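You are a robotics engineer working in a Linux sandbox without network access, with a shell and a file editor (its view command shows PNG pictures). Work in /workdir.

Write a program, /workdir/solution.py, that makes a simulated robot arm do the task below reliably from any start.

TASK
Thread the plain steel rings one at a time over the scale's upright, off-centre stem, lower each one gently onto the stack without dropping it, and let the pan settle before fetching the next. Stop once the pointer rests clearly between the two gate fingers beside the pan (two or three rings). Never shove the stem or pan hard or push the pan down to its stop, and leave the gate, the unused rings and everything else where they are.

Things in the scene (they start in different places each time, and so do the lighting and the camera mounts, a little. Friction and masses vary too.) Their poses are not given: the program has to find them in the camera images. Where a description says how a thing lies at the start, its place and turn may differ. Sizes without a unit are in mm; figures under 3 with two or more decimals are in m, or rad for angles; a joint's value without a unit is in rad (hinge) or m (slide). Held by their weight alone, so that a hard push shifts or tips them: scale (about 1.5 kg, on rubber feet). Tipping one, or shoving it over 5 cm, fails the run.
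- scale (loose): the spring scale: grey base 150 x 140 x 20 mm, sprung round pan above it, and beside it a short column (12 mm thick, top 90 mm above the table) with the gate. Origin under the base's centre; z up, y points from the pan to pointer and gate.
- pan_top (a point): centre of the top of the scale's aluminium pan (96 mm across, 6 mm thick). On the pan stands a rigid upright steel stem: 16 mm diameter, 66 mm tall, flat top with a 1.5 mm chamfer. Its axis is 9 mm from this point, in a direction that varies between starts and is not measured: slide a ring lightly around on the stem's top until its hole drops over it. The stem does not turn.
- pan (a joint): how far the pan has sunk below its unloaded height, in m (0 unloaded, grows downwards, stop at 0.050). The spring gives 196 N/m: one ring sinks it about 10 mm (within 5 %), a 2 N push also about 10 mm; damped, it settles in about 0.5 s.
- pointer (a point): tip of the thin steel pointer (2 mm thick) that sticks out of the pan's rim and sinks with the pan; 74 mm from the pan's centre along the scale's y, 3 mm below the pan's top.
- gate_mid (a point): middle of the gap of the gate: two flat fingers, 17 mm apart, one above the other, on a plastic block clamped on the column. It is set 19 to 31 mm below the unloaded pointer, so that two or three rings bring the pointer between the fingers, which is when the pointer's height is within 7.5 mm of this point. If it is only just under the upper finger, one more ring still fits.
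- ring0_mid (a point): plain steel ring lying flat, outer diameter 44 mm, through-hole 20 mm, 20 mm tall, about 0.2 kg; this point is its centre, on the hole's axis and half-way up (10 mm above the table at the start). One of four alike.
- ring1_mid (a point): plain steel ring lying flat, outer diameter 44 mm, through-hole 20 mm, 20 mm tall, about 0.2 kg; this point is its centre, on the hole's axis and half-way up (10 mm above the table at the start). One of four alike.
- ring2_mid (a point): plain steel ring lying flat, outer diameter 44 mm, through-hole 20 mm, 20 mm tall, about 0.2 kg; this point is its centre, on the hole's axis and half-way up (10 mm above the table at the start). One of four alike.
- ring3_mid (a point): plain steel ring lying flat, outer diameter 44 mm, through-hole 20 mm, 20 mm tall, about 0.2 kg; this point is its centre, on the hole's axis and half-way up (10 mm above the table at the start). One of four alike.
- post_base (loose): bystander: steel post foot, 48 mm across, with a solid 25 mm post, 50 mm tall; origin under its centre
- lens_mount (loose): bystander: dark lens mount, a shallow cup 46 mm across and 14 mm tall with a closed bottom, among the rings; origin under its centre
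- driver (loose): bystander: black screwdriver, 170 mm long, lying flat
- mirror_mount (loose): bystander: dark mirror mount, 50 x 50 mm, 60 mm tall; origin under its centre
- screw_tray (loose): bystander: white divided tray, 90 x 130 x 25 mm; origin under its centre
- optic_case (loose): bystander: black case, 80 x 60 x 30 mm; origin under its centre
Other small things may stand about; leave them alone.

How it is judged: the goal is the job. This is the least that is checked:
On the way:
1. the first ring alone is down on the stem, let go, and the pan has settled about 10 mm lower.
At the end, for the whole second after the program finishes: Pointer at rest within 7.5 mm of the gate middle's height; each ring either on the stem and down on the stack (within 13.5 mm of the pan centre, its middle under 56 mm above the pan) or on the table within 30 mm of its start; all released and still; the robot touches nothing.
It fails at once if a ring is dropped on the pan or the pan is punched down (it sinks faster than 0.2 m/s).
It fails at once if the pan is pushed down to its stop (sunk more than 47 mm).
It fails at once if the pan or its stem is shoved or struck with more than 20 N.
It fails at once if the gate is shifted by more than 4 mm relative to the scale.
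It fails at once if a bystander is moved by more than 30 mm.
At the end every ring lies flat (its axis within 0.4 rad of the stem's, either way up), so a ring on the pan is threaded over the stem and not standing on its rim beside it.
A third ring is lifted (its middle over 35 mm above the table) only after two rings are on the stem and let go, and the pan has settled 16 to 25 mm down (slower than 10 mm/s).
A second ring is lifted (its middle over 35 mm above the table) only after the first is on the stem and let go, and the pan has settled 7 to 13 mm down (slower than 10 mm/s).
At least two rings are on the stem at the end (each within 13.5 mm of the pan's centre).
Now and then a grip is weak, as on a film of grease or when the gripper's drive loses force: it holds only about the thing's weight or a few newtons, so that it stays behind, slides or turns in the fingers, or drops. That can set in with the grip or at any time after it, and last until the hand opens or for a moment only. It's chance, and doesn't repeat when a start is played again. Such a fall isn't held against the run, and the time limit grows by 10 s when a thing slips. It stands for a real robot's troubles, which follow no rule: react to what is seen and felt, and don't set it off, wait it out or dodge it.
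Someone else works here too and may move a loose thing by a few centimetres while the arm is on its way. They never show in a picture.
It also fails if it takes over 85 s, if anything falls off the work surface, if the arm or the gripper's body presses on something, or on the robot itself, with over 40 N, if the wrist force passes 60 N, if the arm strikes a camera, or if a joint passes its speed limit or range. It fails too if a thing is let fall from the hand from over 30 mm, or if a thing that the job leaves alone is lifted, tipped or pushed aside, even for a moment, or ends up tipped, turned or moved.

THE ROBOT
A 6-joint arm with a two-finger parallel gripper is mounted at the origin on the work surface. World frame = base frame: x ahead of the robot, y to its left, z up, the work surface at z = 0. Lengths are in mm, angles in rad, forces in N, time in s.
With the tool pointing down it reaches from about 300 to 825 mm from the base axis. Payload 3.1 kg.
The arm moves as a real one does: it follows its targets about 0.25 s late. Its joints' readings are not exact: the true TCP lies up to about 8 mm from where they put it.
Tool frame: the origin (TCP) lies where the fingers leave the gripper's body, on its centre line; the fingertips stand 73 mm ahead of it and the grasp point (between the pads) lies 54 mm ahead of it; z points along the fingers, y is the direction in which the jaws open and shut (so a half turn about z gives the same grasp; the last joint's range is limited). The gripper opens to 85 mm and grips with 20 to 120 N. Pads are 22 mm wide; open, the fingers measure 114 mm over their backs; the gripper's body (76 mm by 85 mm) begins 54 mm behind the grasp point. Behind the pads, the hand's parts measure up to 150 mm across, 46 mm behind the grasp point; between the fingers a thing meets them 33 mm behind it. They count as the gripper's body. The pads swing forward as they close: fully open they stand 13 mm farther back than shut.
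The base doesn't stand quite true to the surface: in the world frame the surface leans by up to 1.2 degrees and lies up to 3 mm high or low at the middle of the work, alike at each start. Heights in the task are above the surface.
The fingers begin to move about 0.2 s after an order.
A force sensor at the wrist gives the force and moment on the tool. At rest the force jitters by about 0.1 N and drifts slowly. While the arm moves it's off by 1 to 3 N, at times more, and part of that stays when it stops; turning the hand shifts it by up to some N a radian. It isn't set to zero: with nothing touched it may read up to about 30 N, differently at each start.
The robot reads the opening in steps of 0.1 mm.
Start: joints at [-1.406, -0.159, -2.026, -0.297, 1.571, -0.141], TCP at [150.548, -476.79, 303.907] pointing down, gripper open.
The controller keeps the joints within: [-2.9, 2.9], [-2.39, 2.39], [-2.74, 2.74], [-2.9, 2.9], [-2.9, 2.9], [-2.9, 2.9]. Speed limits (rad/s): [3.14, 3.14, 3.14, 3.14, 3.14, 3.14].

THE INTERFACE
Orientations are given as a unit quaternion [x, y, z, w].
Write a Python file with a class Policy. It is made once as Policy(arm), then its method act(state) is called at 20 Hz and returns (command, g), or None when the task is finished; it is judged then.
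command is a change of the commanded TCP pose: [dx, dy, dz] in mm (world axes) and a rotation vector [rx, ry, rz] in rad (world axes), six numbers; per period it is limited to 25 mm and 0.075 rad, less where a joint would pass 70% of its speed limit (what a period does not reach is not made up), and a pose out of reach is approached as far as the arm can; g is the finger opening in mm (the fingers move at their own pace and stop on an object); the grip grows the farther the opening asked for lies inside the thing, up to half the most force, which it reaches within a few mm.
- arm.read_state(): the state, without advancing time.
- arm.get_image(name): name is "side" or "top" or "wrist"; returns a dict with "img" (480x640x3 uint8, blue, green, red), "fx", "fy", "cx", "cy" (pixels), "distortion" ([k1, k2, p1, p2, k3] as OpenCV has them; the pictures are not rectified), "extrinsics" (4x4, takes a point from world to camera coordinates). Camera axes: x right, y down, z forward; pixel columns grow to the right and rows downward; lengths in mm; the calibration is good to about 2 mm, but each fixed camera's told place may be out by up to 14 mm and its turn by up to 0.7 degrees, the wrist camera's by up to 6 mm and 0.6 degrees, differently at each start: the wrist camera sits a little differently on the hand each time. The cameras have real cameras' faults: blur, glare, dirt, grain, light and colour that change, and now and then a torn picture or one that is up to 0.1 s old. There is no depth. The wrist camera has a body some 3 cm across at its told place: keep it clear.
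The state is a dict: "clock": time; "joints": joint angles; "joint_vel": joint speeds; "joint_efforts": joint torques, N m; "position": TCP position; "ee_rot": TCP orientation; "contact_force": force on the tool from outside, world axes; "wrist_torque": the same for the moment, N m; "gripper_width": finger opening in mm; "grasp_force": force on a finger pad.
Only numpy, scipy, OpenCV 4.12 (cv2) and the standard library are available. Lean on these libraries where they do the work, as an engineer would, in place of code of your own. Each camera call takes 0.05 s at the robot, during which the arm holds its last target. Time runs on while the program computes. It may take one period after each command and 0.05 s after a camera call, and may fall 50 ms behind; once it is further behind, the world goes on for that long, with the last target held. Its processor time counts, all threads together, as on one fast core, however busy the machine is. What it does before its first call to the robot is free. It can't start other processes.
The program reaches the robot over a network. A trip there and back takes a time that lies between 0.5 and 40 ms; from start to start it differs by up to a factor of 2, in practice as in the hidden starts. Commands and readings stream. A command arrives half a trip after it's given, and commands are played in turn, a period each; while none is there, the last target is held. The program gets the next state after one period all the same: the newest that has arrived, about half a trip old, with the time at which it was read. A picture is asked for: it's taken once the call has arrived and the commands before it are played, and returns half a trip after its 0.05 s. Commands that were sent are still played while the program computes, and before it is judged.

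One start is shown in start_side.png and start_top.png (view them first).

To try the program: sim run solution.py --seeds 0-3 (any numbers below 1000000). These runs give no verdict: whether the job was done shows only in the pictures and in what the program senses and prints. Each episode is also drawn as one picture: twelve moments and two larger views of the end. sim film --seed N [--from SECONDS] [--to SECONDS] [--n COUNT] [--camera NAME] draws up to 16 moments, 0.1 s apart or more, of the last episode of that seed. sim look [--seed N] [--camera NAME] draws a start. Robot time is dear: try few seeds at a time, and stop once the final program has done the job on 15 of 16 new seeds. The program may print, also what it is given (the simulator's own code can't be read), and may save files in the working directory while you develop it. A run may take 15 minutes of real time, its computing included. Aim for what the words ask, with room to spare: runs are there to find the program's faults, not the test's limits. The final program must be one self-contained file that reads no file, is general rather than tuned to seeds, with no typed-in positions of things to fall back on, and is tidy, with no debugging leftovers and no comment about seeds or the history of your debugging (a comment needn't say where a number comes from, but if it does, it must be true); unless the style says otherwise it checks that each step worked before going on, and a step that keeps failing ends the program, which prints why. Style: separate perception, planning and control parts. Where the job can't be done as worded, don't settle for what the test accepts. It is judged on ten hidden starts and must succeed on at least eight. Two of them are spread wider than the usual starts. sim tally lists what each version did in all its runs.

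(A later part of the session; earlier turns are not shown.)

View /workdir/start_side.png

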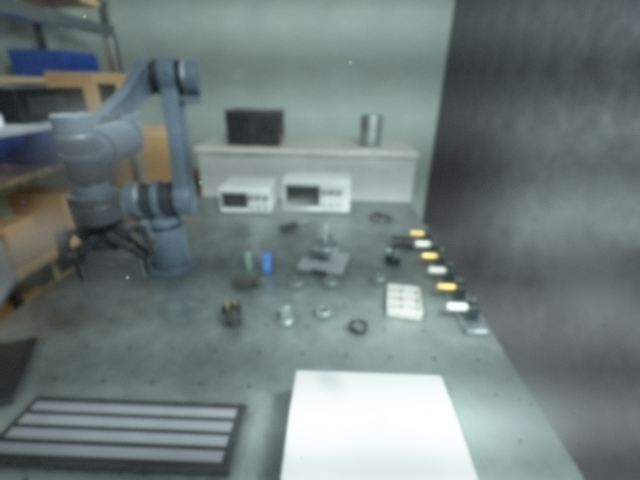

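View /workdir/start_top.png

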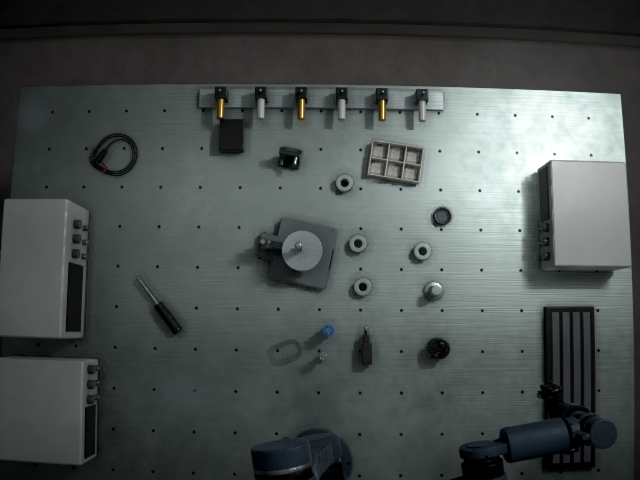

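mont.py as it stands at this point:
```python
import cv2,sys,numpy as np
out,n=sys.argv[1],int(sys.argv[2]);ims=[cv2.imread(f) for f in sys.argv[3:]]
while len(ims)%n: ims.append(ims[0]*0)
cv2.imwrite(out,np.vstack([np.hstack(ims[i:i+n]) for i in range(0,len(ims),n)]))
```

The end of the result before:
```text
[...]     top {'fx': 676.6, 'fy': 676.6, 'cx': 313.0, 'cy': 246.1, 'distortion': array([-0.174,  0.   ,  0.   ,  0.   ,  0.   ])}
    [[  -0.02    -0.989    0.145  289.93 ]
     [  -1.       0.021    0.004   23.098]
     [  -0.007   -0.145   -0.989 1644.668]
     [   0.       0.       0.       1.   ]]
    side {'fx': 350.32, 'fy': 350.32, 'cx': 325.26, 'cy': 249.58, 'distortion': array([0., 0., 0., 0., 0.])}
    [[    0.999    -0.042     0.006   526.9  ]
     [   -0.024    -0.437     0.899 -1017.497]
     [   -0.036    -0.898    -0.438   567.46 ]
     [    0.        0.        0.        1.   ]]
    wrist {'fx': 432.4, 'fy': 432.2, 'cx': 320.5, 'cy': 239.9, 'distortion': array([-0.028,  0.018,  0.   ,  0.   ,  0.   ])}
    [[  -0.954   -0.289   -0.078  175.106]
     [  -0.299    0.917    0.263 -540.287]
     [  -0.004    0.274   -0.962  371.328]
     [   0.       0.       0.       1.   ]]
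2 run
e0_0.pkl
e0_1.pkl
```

```bash
cd /workdir; cat > a.py <<E
import pickle,numpy as np,cv2
from scipy.spatial.transform import Rotation as R
np.set_printoptions(precision=3,suppress=True)
for i in (0,1):
    o=pickle.load(open(f'd/e0_{i}.pkl','rb'));st=o['st']
    T=np.eye(4);T[:3,:3]=R.from_quat(st['ee_rot']).as_matrix();T[:3,3]=st['position']
    print(T);print(np.linalg.inv(T)@np.linalg.inv(o['wrist']['extrinsics']))
    d=o['top'];K=np.array([[d['fx'],0,d['cx']],[0,d['fy'],d['cy']],[0,0,1]]);C=np.linalg.inv(d['extrinsics'])
    for p,z in ([((195,273),80),((163,258),90),((355,265),20),((387,231),20),((345,190),20),((473,282),20)],[((203,275),80),((170,292),90),((309,259),20),((376,272),20)])[i]:
        n=cv2.undistortPoints(np.array([[p]],float),K,d['distortion']).ravel();r=C[:3,:3]@[*n,1];print(p,C[:3,3]+r*(z-C[2,3])/r[2])
    cv2.imwrite(f't{i}.png',cv2.resize(d['img'][140:380,130:510],None,fx=3,fy=3,interpolation=cv2.INTER_CUBIC))
E
python3 a.py; python3 mont.py m.png 1 t0.png t1.png
```

View /workdir/m.png

```text
[[   0.299   -0.954    0.001  149.663]
 [  -0.954   -0.299    0.008 -475.77 ]
 [  -0.008   -0.003   -1.     302.134]
 [   0.       0.       0.       1.   ]]
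[[  0.     -0.964  -0.267  68.641]
 [  1.      0.001  -0.001  -5.214]
 [  0.001  -0.267   0.964 -69.706]
 [  0.      0.      0.      1.   ]]
(195, 273) [460.811 306.663  80.   ]
(163, 258) [496.356 380.886  90.   ]
(355, 265) [479.158 -70.987  20.   ]
(387, 231) [ 560.893 -151.496   20.   ]
(345, 190) [665.229 -51.82   20.   ]
(473, 282) [ 431.248 -357.243   20.   ]
[[   0.299   -0.954    0.001  149.66 ]
 [  -0.954   -0.299    0.008 -475.772]
 [  -0.008   -0.003   -1.     302.14 ]
 [   0.       0.       0.       1.   ]]
[[  0.     -0.964  -0.267  68.64 ]
 [  1.      0.001  -0.001  -5.214]
 [  0.001  -0.267   0.964 -69.702]
 [  0.      0.      0.      1.   ]]
(203, 275) [468.638 256.078  80.   ]
(170, 292) [429.225 330.731  90.   ]
(309, 259) [510.095  10.892  20.   ]
(376, 272) [ 476.682 -149.123   20.   ]
```

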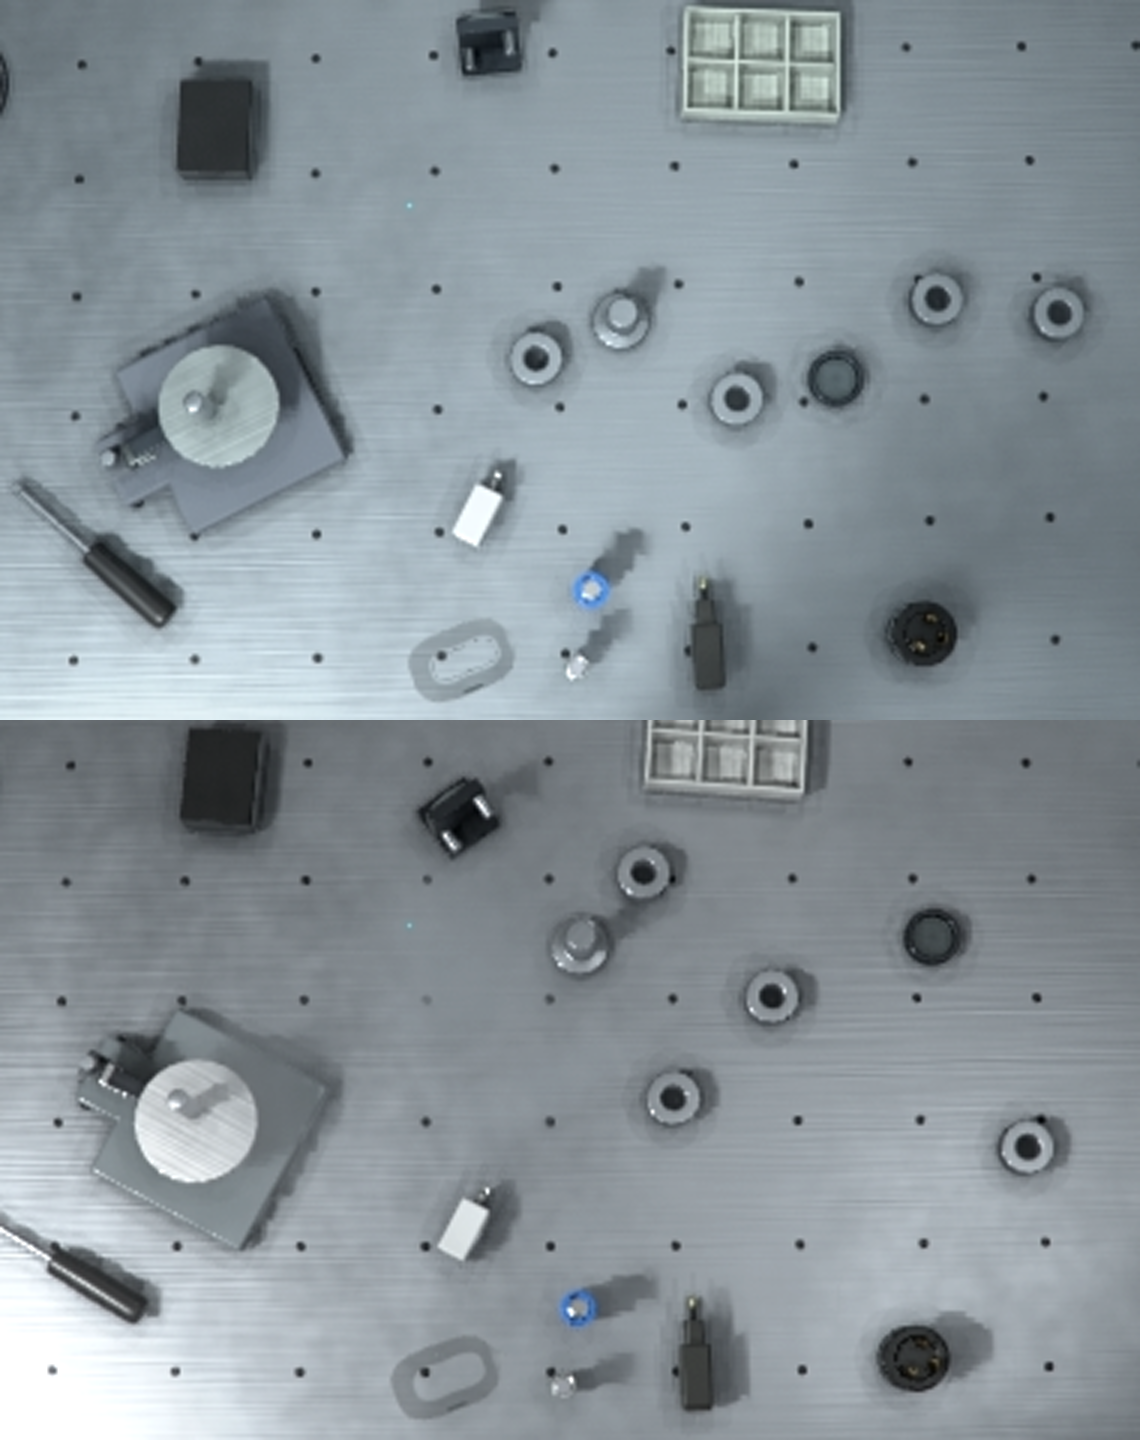

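```bash
cd /workdir; cat > e1.py <<E
import numpy as np,pickle,time,os,cv2
from scipy.spatial.transform import Rotation as R
np.set_printoptions(precision=3,suppress=True,linewidth=200)
def down(yaw): return R.from_euler('z',yaw)*R.from_euler('x',np.pi)
def bp(d,p,z):
    K=np.array([[d['fx'],0,d['cx']],[0,d['fy'],d['cy']],[0,0,1]]);C=np.linalg.inv(d['extrinsics'])
    n=cv2.undistortPoints(np.array([[p]],float),K,d['distortion']).ravel();r=C[:3,:3]@[*n,1];return C[:3,3]+r*(z-C[2,3])/r[2]
class Policy:
    def __init__(s,arm): s.arm=arm;s.gen=None;s.g=85;s.log=[];s.shots=[]
    def act(s,st):
        s.st=st
        if s.gen is None:
            s.p=st['position'].copy();s.r=R.from_quat(st['ee_rot']);s.gen=s.run()
        s.log.append((st,s.p.copy(),s.r.as_quat()))
        return next(s.gen,None)
    def step(s,p,r):
        c=np.r_[p-s.p,(r*s.r.inv()).as_rotvec()];s.p=p;s.r=r;return c,s.g
    def wait(s,t):
        for i in range(int(t*20)): yield s.step(s.p,s.r)
    def move(s,p,r,v=400):
        p=np.array(p,float);p0,r0=s.p,s.r;w=(r*r0.inv()).as_rotvec();L=np.linalg.norm(p-p0)
        n=int(20*max(1.57*L/v,1.57*np.linalg.norm(w)/1.3,np.sqrt(L*5/1500)))+1
        for i in range(1,n+1):
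            u=.5-.5*np.cos(np.pi*i/n);yield s.step(p0+u*(p-p0),R.from_rotvec(u*w)*r0)
    def shot(s):
        yield from s.wait(.8)
        d=s.arm.get_image('wrist');d['st']=s.arm.read_state();s.shots.append(d)
        print(s.st['clock'],s.st['position'],s.st['position']-s.p,(R.from_quat(s.st['ee_rot'])*s.r.inv()).as_rotvec(),s.st['joints'],s.st['contact_force'])
    def look(s,t,r,dist):
        yield from s.move(t-r.apply(np.array([68.6,-5.2,-69.7])+dist*np.array([-.267,0,.964])),r)
        yield from s.shot()
    def run(s):
        d=s.arm.get_image('top');s.shots.append(d)
        pan=bp(d,(195,273),80);col=bp(d,(159,254),90);ring=bp(d,(355,265),20);print(pan,col,ring)
        yield from s.look(ring,down(0),300)
        yield from s.move(s.p+[0,0,40],down(0))
        yield from s.look(pan,down(0),280)
        yield from s.move(pan+[0,0,180],down(0));yield from s.shot()
        yield from s.move(pan+[-68,0,180],down(0));yield from s.shot()
        y=col-pan;y[2]=0;y/=np.linalg.norm(y);yaw=np.arctan2(y[1],y[0])-np.pi/2
        gate=pan+74*y-[0,0,25]
        for tilt,dist in((.4,290),(.7,270)):
            yield from s.look(gate,down(yaw)*R.from_euler('y',-tilt),dist)
        yield from s.move(pan+[0,0,200],down(0))
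        yield from s.move(pan+[0,-60,180],down(0));yield from s.shot()
        yield from s.move(pan+[0,0,180],down(1.2));yield from s.shot()
        yield from s.move(ring+[0,0,240],down(0))
        yield from s.move(ring+[0,0,130],down(0));yield from s.shot()
        yield from s.move(ring+[0,0,130],down(1.4));yield from s.shot()
        yield from s.move(ring+[0,0,130],down(-1.4));yield from s.shot()
        s.g=44
        yield from s.wait(1);yield from s.shot()
        pickle.dump((s.shots,s.log),open('d/e1.pkl','wb'))
        for i,d in enumerate(s.shots[1:]): cv2.imwrite('d/e1_%02d.png'%i,d['img'])
E
sim run e1.py --seeds 0; python3 mont.py m.png 3 d/e1_*.png
```

View /workdir/m.png

```text
seed 0: ran (29.07 s, 0.14 s of it while the program computed)
  peaks (forces smoothed over 0.04 s; joint_speed as a share of its limit): {'wrist_N': 2.66, 'joint_speed': 0.42}
  printed:
    [473.47  274.772  80.   ] [517.445 357.757  90.   ] [494.215 -99.099  20.   ]
    2.9083 [ 506.51  -105.414  241.237] [ 0.795 -1.114  1.737] [-0.003 -0.008  0.002] [-0.341 -0.024 -2.101 -0.514  1.571 -0.343] [ 1.206  3.916 -7.793]
    5.6667 [480.529 268.352 281.952] [ 0.899 -1.219  1.732] [-0.003 -0.007  0.002] [ 0.383  0.019 -1.93  -0.384  1.565  0.381] [ 1.264  4.014 -7.603]
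    6.8333 [474.424 273.761 261.922] [ 0.955 -1.011  1.922] [-0.003 -0.008  0.002] [ 0.396  0.036 -1.974 -0.445  1.565  0.394] [ 1.128  4.196 -7.571]
    8.1917 [406.539 273.697 261.777] [ 1.07  -1.075  1.777] [-0.004 -0.008  0.002] [ 0.451 -0.14  -2.141 -0.435  1.564  0.449] [ 1.388  4.265 -7.594]
    9.8583 [586.18  291.4   246.566] [ 1.099 -2.09   1.711] [-0.006 -0.006  0.002] [ 0.288  0.44  -1.376  0.044  1.839  0.735] [ 1.287  4.361 -7.404]
    11.1667 [617.331 275.965 200.472] [ 0.804 -0.861  1.957] [-0.005 -0.007  0.004] [ 0.218  0.685 -1.058  0.392  1.994  0.577] [ 1.358  4.533 -7.17 ]
    13.5833 [474.548 213.409 261.828] [ 1.078 -1.362  1.828] [-0.004 -0.008  0.002] [ 0.289 -0.046 -2.056 -0.446  1.565  0.287] [ 1.137  4.256 -7.679]
    15.8917 [474.474 273.774 261.953] [ 1.004 -0.998  1.953] [ 0.006 -0.007  0.002] [ 0.394  0.035 -1.977 -0.45   1.574 -0.808] [ 1.515  2.852 -7.824]
    18.9 [ 495.171 -100.594  152.12 ] [ 0.956 -1.495  2.12 ] [-0.004 -0.008  0.002] [-0.34   0.138 -2.246 -0.822  1.569 -0.341] [ 1.309  4.107 -7.75 ]
    21.4583 [ 494.697 -100.021  150.721] [ 0.483 -0.922  0.721] [ 0.008 -0.003  0.002] [-0.342  0.138 -2.244 -0.811  1.579 -1.744] [ 1.457  3.008 -7.799]
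    25.7167 [ 495.125 -100.07   151.821] [ 0.91  -0.971  1.821] [-0.008  0.002  0.002] [-0.336  0.138 -2.241 -0.809  1.563  1.061] [ 2.373  4.793 -7.761]
    27.575 [ 495.117 -100.083  151.816] [ 0.902 -0.984  1.816] [-0.008  0.002  0.002] [-0.336  0.138 -2.241 -0.809  1.563  1.061] [ 2.509  4.645 -7.762]
seed 0 drawn, picture: /workdir/pics/film_3_0.png
1 run
```

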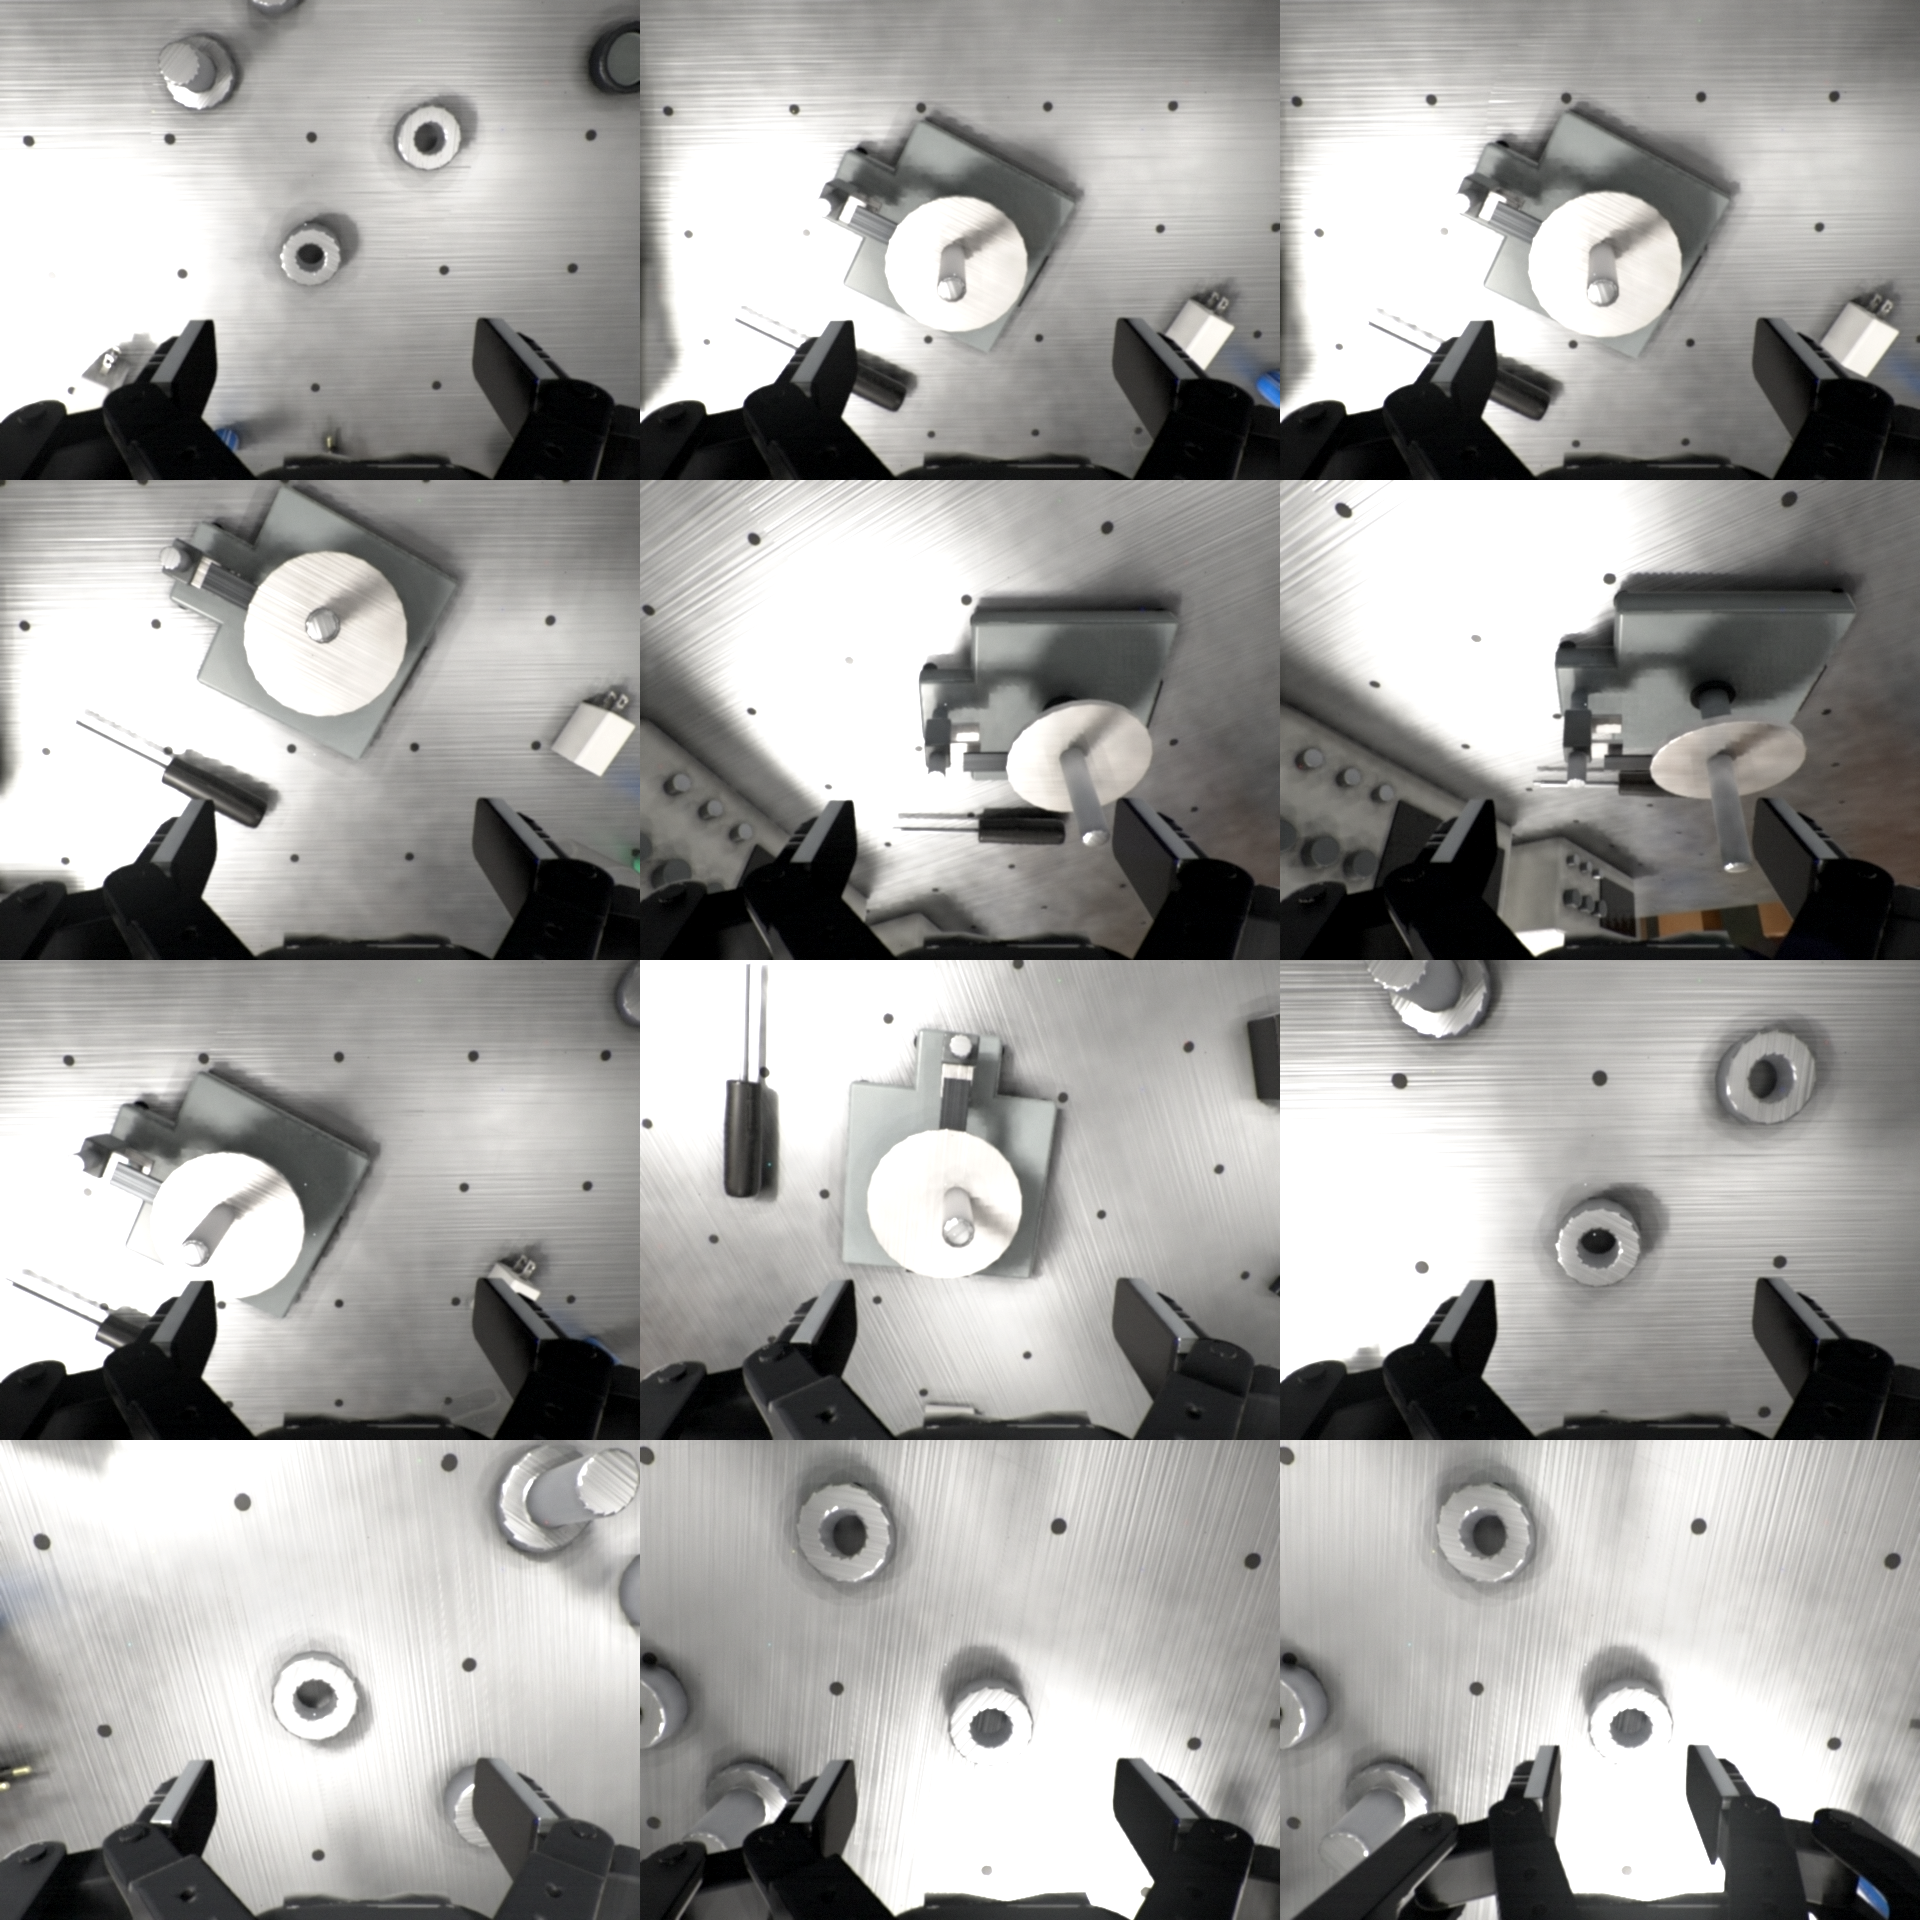

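```bash
cd /workdir; cat > a.py <<E
import cv2,numpy as np
def c(i,x,y,w=160,h=120,rot=0):
    im=cv2.resize(cv2.imread('d/e1_%02d.png'%i)[y:y+h,x:x+w],(800,600),interpolation=cv2.INTER_CUBIC)
    return im[::-1,::-1] if rot else im
cv2.imwrite('m.png',np.vstack([np.hstack([c(4,260,200,rot=1),c(5,260,205,rot=1)]),np.hstack([c(3,140,30),c(7,240,60)]),np.hstack([c(3,240,90),c(2,240,210)])]))
E
python3 a.py
```

View /workdir/m.png

View /workdir/pics/film_3_0.png

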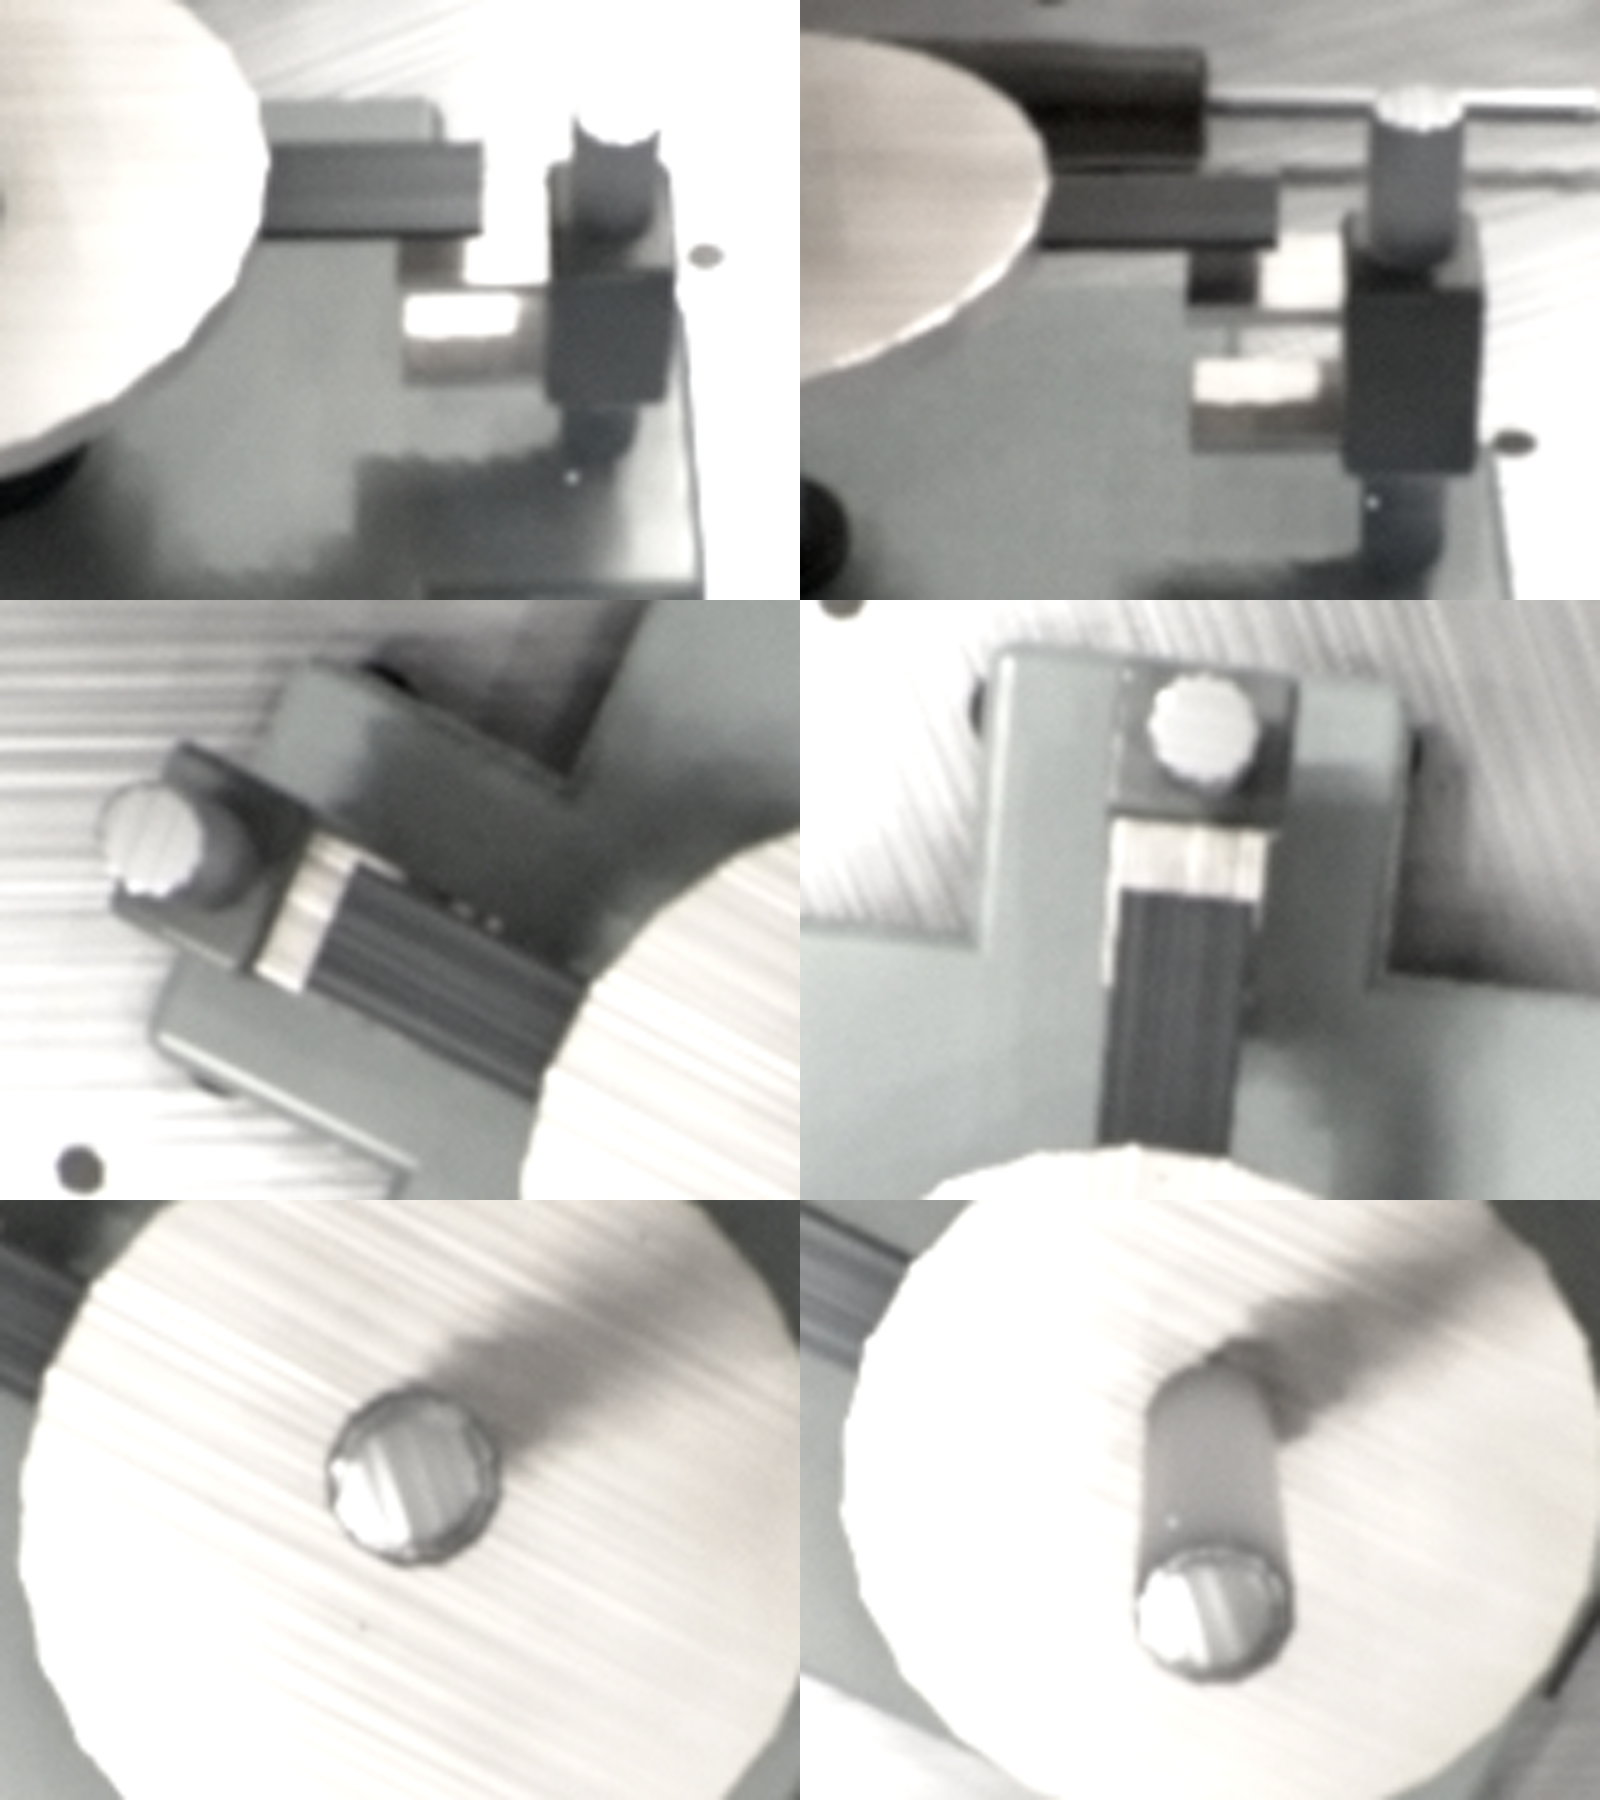

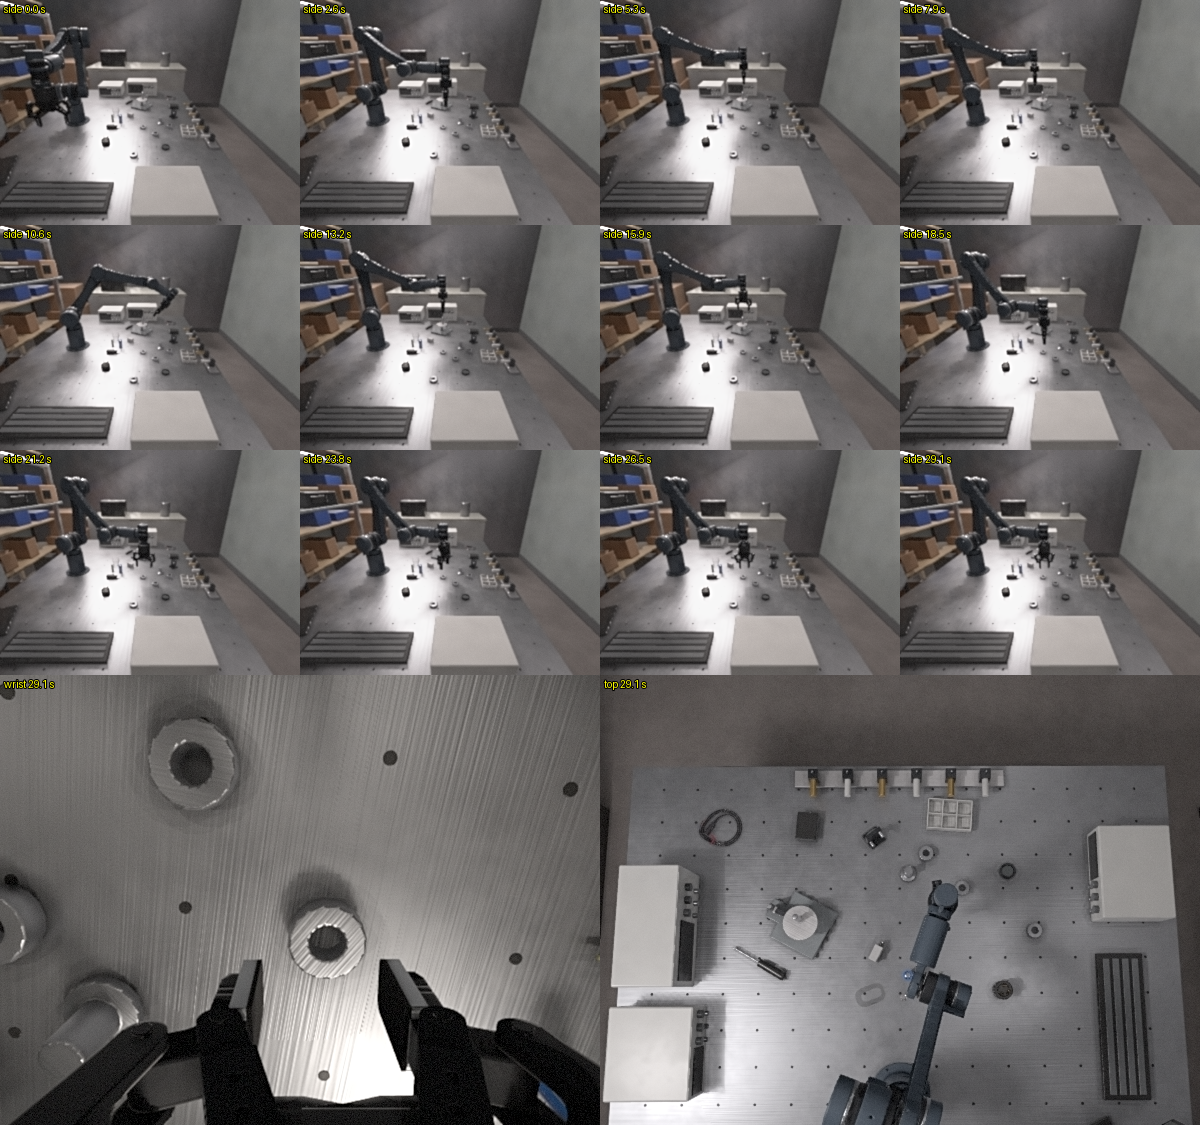

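```bash
cd /workdir; cat > b.py <<E
import pickle,numpy as np,cv2
from scipy.spatial.transform import Rotation as R
from scipy.optimize import least_squares
np.set_printoptions(precision=3,suppress=True,linewidth=200)
shots,log=pickle.load(open('d/e1.pkl','rb'));S=shots[1:]
# kinematics
Q=np.array([l[0]['joints'] for l in log]);P=np.array([l[0]['position'] for l in log]);Z=R.from_quat([l[0]['ee_rot'] for l in log]).apply([0,0,1])
def fk(a):
    t1=Q[:,1];t2=t1-Q[:,2];t3=t2+Q[:,3]
    r=a[1]*np.sin(t1)+a[2]*np.sin(t2)+a[3]*np.sin(t3);z=a[0]+a[1]*np.cos(t1)+a[2]*np.cos(t2)+a[3]*np.cos(t3)
    c,s=np.cos(Q[:,0]),np.sin(Q[:,0]);return (np.c_[r*c-a[4]*s,r*s+a[4]*c,z]+a[5]*Z-P).ravel()
f=least_squares(fk,[150,400,400,100,60,200]);print(f.x,f.fun.std())
def K(d): return np.array([[d['fx'],0,d['cx']],[0,d['fy'],d['cy']],[0,0,1]])
def T(st):
    T=np.eye(4);T[:3,:3]=R.from_quat(st['ee_rot']).as_matrix();T[:3,3]=st['position'];return T
def M(v):
    T=np.eye(4);T[:3,:3]=R.from_rotvec(v[3:]).as_matrix();T[:3,3]=v[:3];return T
obs=[]
for i,d in enumerate(S):
    print((np.linalg.inv(T(d['st']))@np.linalg.inv(d['extrinsics']))[:3,3])
    p=cv2.SimpleBlobDetector_Params();p.minArea=20;p.maxArea=400;p.filterByCircularity=True;p.minCircularity=.7
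    k=cv2.SimpleBlobDetector_create(p).detect(d['img']);C=np.linalg.inv(d['extrinsics'])
    for q in k:
        n=cv2.undistortPoints(np.array([[q.pt]]),K(d),d['distortion']).ravel();r=C[:3,:3]@[*n,1];w=C[:3,3]-r*C[2,3]/r[2];obs.append((i,n,w))
W=np.array([o[2] for o in obs]);o0=np.angle(np.exp(2j*np.pi*W[:,:2]/100).mean(0))*100/2/np.pi;print(o0)
obs=[(i,n,np.r_[np.round((w[:2]-o0)/100)*100+o0,0,1]) for i,n,w in obs if np.abs((w[:2]-o0+50)%100-50).max()<16]
def res(x):
    A,B=M(x[:6]),M(x[6:]);o=[]
    for i,n,w in obs:
        c=A@S[i]['extrinsics']@B@w;o.append((c[:2]/c[2]-n)*432)
    return np.ravel(o)
f=least_squares(res,np.zeros(12),loss='soft_l1',f_scale=.5);print(f.x[[0,1,2,6,7,8]],np.degrees(f.x[[3,4,5,9,10,11]]));r=f.fun.reshape(-1,2);I=np.array([o[0] for o in obs])
E=[]
for i in range(len(S)):
    E0=M(f.x[:6])@S[i]['extrinsics']@M(f.x[6:])
    def r2(x): return np.ravel([((c:=M(x)@E0@w)[:2]/c[2]-n)*432 for j,n,w in obs if j==i]).tolist()+list(x[:3]*.3)+list(x[3:]*100)
    g=least_squares(r2,np.zeros(6),loss='soft_l1',f_scale=.5);E.append(M(g.x)@E0)
    print(i,(I==i).sum(),np.median(r[I==i],0),np.median(np.abs(r[I==i])),g.x,np.median(np.abs(g.fun)))
pickle.dump(E,open('d/E.pkl','wb'))
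print(np.linalg.inv(T(S[0]['st']))@np.linalg.inv(M(f.x[:6])@S[0]['extrinsics']))
for l in log[60:115:2]: print(l[0]['clock'],l[1],l[0]['position']-l[1],l[0]['contact_force'])
for l in log[-42:-18]: print(l[0]['clock'],l[0]['gripper_width'])
ims=[]
for i,x,y in((0,170,305),(0,455,305),(8,170,305),(8,455,305),(11,240,290),(11,385,290)): ims.append(cv2.resize(S[i]['img'][y:y+90,x:x+60],None,fx=8,fy=8,interpolation=cv2.INTER_NEAREST))
cv2.imwrite('m.png',np.vstack([np.hstack(ims[0::2]),np.hstack(ims[1::2])]))
E
python3 b.py
```

View /workdir/m.png

```text
[234.23 338.05 356.35 207.65  70.29 159.91] 8.732916278222624e-14
[ 68.605  -5.188 -69.621]
[ 68.629  -5.172 -69.617]
[ 68.64   -5.217 -69.658]
[ 68.673  -5.215 -69.626]
[ 68.547  -5.205 -69.598]
[ 68.55   -5.256 -69.632]
[ 68.64   -5.214 -69.627]
[ 68.6    -5.22  -69.604]
[ 68.659  -5.21  -69.705]
[ 68.636  -5.271 -69.549]
[ 68.628  -5.221 -69.616]
[ 68.627  -5.22  -69.621]
[-36.546   4.232]
[ 3.345  2.375 -1.536  4.42  -4.402  1.515] [-0.21  -0.369 -0.154 -0.09   0.583  0.632]
0 10 [1.788 0.   ] 0.8621955214646481 [ 0.415 -0.168 -0.041 -0.001 -0.005 -0.001] 0.06584848926140052
1 14 [-0.737  0.09 ] 0.23382097737688845 [ 1.282 -0.819  0.534 -0.002 -0.002 -0.   ] 0.08814183276003063
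2 12 [-0.984  0.198] 0.2691399790738478 [ 1.31  -0.923  0.5   -0.002 -0.001 -0.   ] 0.09350266563170839
3 11 [-0.995  0.332] 0.4948897631762591 [ 1.141 -0.927  0.656 -0.002 -0.001 -0.   ] 0.12548543515667943
4 15 [-0.065  0.002] 0.33080492119614746 [ 1.331 -0.485 -0.698 -0.001 -0.003  0.001] 0.12262367227682658
5 10 [ 0.672 -0.445] 0.8912968521190063 [ 1.528  0.596 -1.188  0.    -0.005  0.001] 0.11718533020496169
6 14 [-0.397  0.089] 0.2849275279331789 [ 0.985 -0.949  0.594 -0.002 -0.002 -0.   ] 0.12192082590616682
7 13 [ 0.425 -0.887] 0.6432552489233234 [ 1.299  0.526  0.868 -0.    -0.004 -0.001] 0.06602421337178832
8 5 [1.289 0.354] 0.9512639009678397 [ 0.164  0.149 -0.062  0.001 -0.003 -0.001] 0.08128456769584157
9 6 [0.557 1.683] 1.3368506645268106 [ 0.406  0.105 -0.465  0.004 -0.003 -0.001] 0.07699870945996087
10 6 [ 0.049 -0.589] 0.3894626823681331 [ 0.303  0.011 -0.016 -0.001 -0.001 -0.   ] 0.06597197597252613
11 5 [-0.101 -0.601] 0.3681383386140249 [ 0.383 -0.018 -0.034 -0.001 -0.001 -0.   ] 0.05942913017207846
[[ -0.001  -0.965  -0.263  70.493]
 [  1.     -0.002   0.006  -8.519]
 [ -0.006  -0.263   0.965 -67.493]
 [  0.      0.      0.      1.   ]]
3.1167 [ 505.715 -104.299  251.846] [  1.017  -1.099 -10.347] [ 1.293  4.097 -8.241]
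3.2167 [ 505.715 -104.299  267.154] [  1.585  -1.328 -23.754] [ 1.158  3.428 -8.069]
3.3167 [ 505.715 -104.299  277.978] [  1.381  -1.262 -27.373] [ 2.065  2.582 -8.601]
3.4167 [ 505.643 -103.275  279.502] [  2.042  -2.487 -17.123] [ 0.046  3.812 -6.848]
3.5167 [505.077 -95.15  279.518] [  2.493 -10.489  -8.261] [ 1.757  4.335 -8.068]
3.6167 [503.968 -79.255 279.548] [  2.756 -24.933  -3.402] [ 1.018  3.779 -8.381]
3.7167 [502.365 -56.284 279.592] [  2.92  -45.134  -0.49 ] [-0.65  -2.32  -7.974]
3.8167 [500.339 -27.242 279.648] [  6.206 -59.373   4.293] [ 3.063  3.282 -7.122]
3.9167 [497.977   6.603 279.714] [  7.917 -72.513   5.314] [ 1.796  3.247 -9.132]
4.0167 [495.384  43.77  279.785] [  9.433 -83.59    5.632] [ 0.731  4.747 -6.808]
4.1167 [492.672  82.636 279.86 ] [ 10.761 -91.549   5.802] [ 1.978  2.255 -7.45 ]
4.2167 [489.961 121.502 279.935] [ 11.794 -95.822   5.895] [ 1.383  1.899 -6.508]
4.3167 [487.367 158.67  280.006] [ 11.152 -96.162   5.725] [ 1.594  3.656 -7.245]
4.4167 [485.006 192.514 280.072] [  9.435 -92.59    3.828] [-0.978  4.535 -7.983]
4.5167 [482.98  221.556 280.128] [  8.731 -85.217   3.975] [ 1.819  4.423 -8.823]
4.6167 [481.377 244.527 280.172] [  7.241 -73.32    3.83 ] [ 1.773  3.519 -7.788]
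4.7167 [480.268 260.422 280.202] [  4.465 -56.306   3.717] [ 0.732  3.142 -7.619]
4.8167 [479.701 268.547 280.218] [  2.319 -39.053   3.644] [ 1.618  3.835 -8.345]
4.9167 [479.63  269.572 280.22 ] [  0.093 -20.975   3.591] [ 1.194  5.426 -7.401]
5.0167 [479.63  269.572 280.22 ] [ -0.578 -10.23    3.117] [ 1.75   3.908 -7.931]
5.1167 [479.63  269.572 280.22 ] [-0.387 -5.132  2.357] [ 0.644  4.366 -8.119]
5.2167 [479.63  269.572 280.22 ] [ 0.157 -2.911  2.147] [ 1.546  3.684 -7.613]
5.3167 [479.63  269.572 280.22 ] [ 0.513 -2.013  1.885] [ 1.313  3.979 -8.092]
5.4167 [479.63  269.572 280.22 ] [ 0.744 -1.613  1.785] [ 1.176  4.209 -8.028]
5.5167 [479.63  269.572 280.22 ] [ 0.847 -1.403  1.737] [ 1.032  3.849 -7.595]
5.6167 [479.63  269.572 280.22 ] [ 0.89  -1.266  1.728] [ 1.123  4.097 -7.637]
5.7833 [479.217 269.92  278.866] [ 1.311 -1.476  3.09 ] [ 1.248  3.871 -7.738]
5.8833 [476.55  272.172 270.11 ] [ 4.106 -3.516 11.931] [ 1.214  3.568 -7.474]
25.4667 84.993
25.5167 84.993
25.5667 84.993
25.6167 84.993
25.6667 84.993
25.7167 84.993
25.825 84.993
25.875 84.993
25.925 84.993
25.975 84.993
26.025 80.56500000000001
26.075 73.923
26.125 67.03500000000001
26.175 59.778000000000006
26.225 52.398
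26.275 45.141
26.325 44.034000000000006
26.375 44.034000000000006
26.425 44.034000000000006
26.475 44.034000000000006
26.525 44.034000000000006
26.575 44.034000000000006
26.625 44.034000000000006
26.675 44.034000000000006
```

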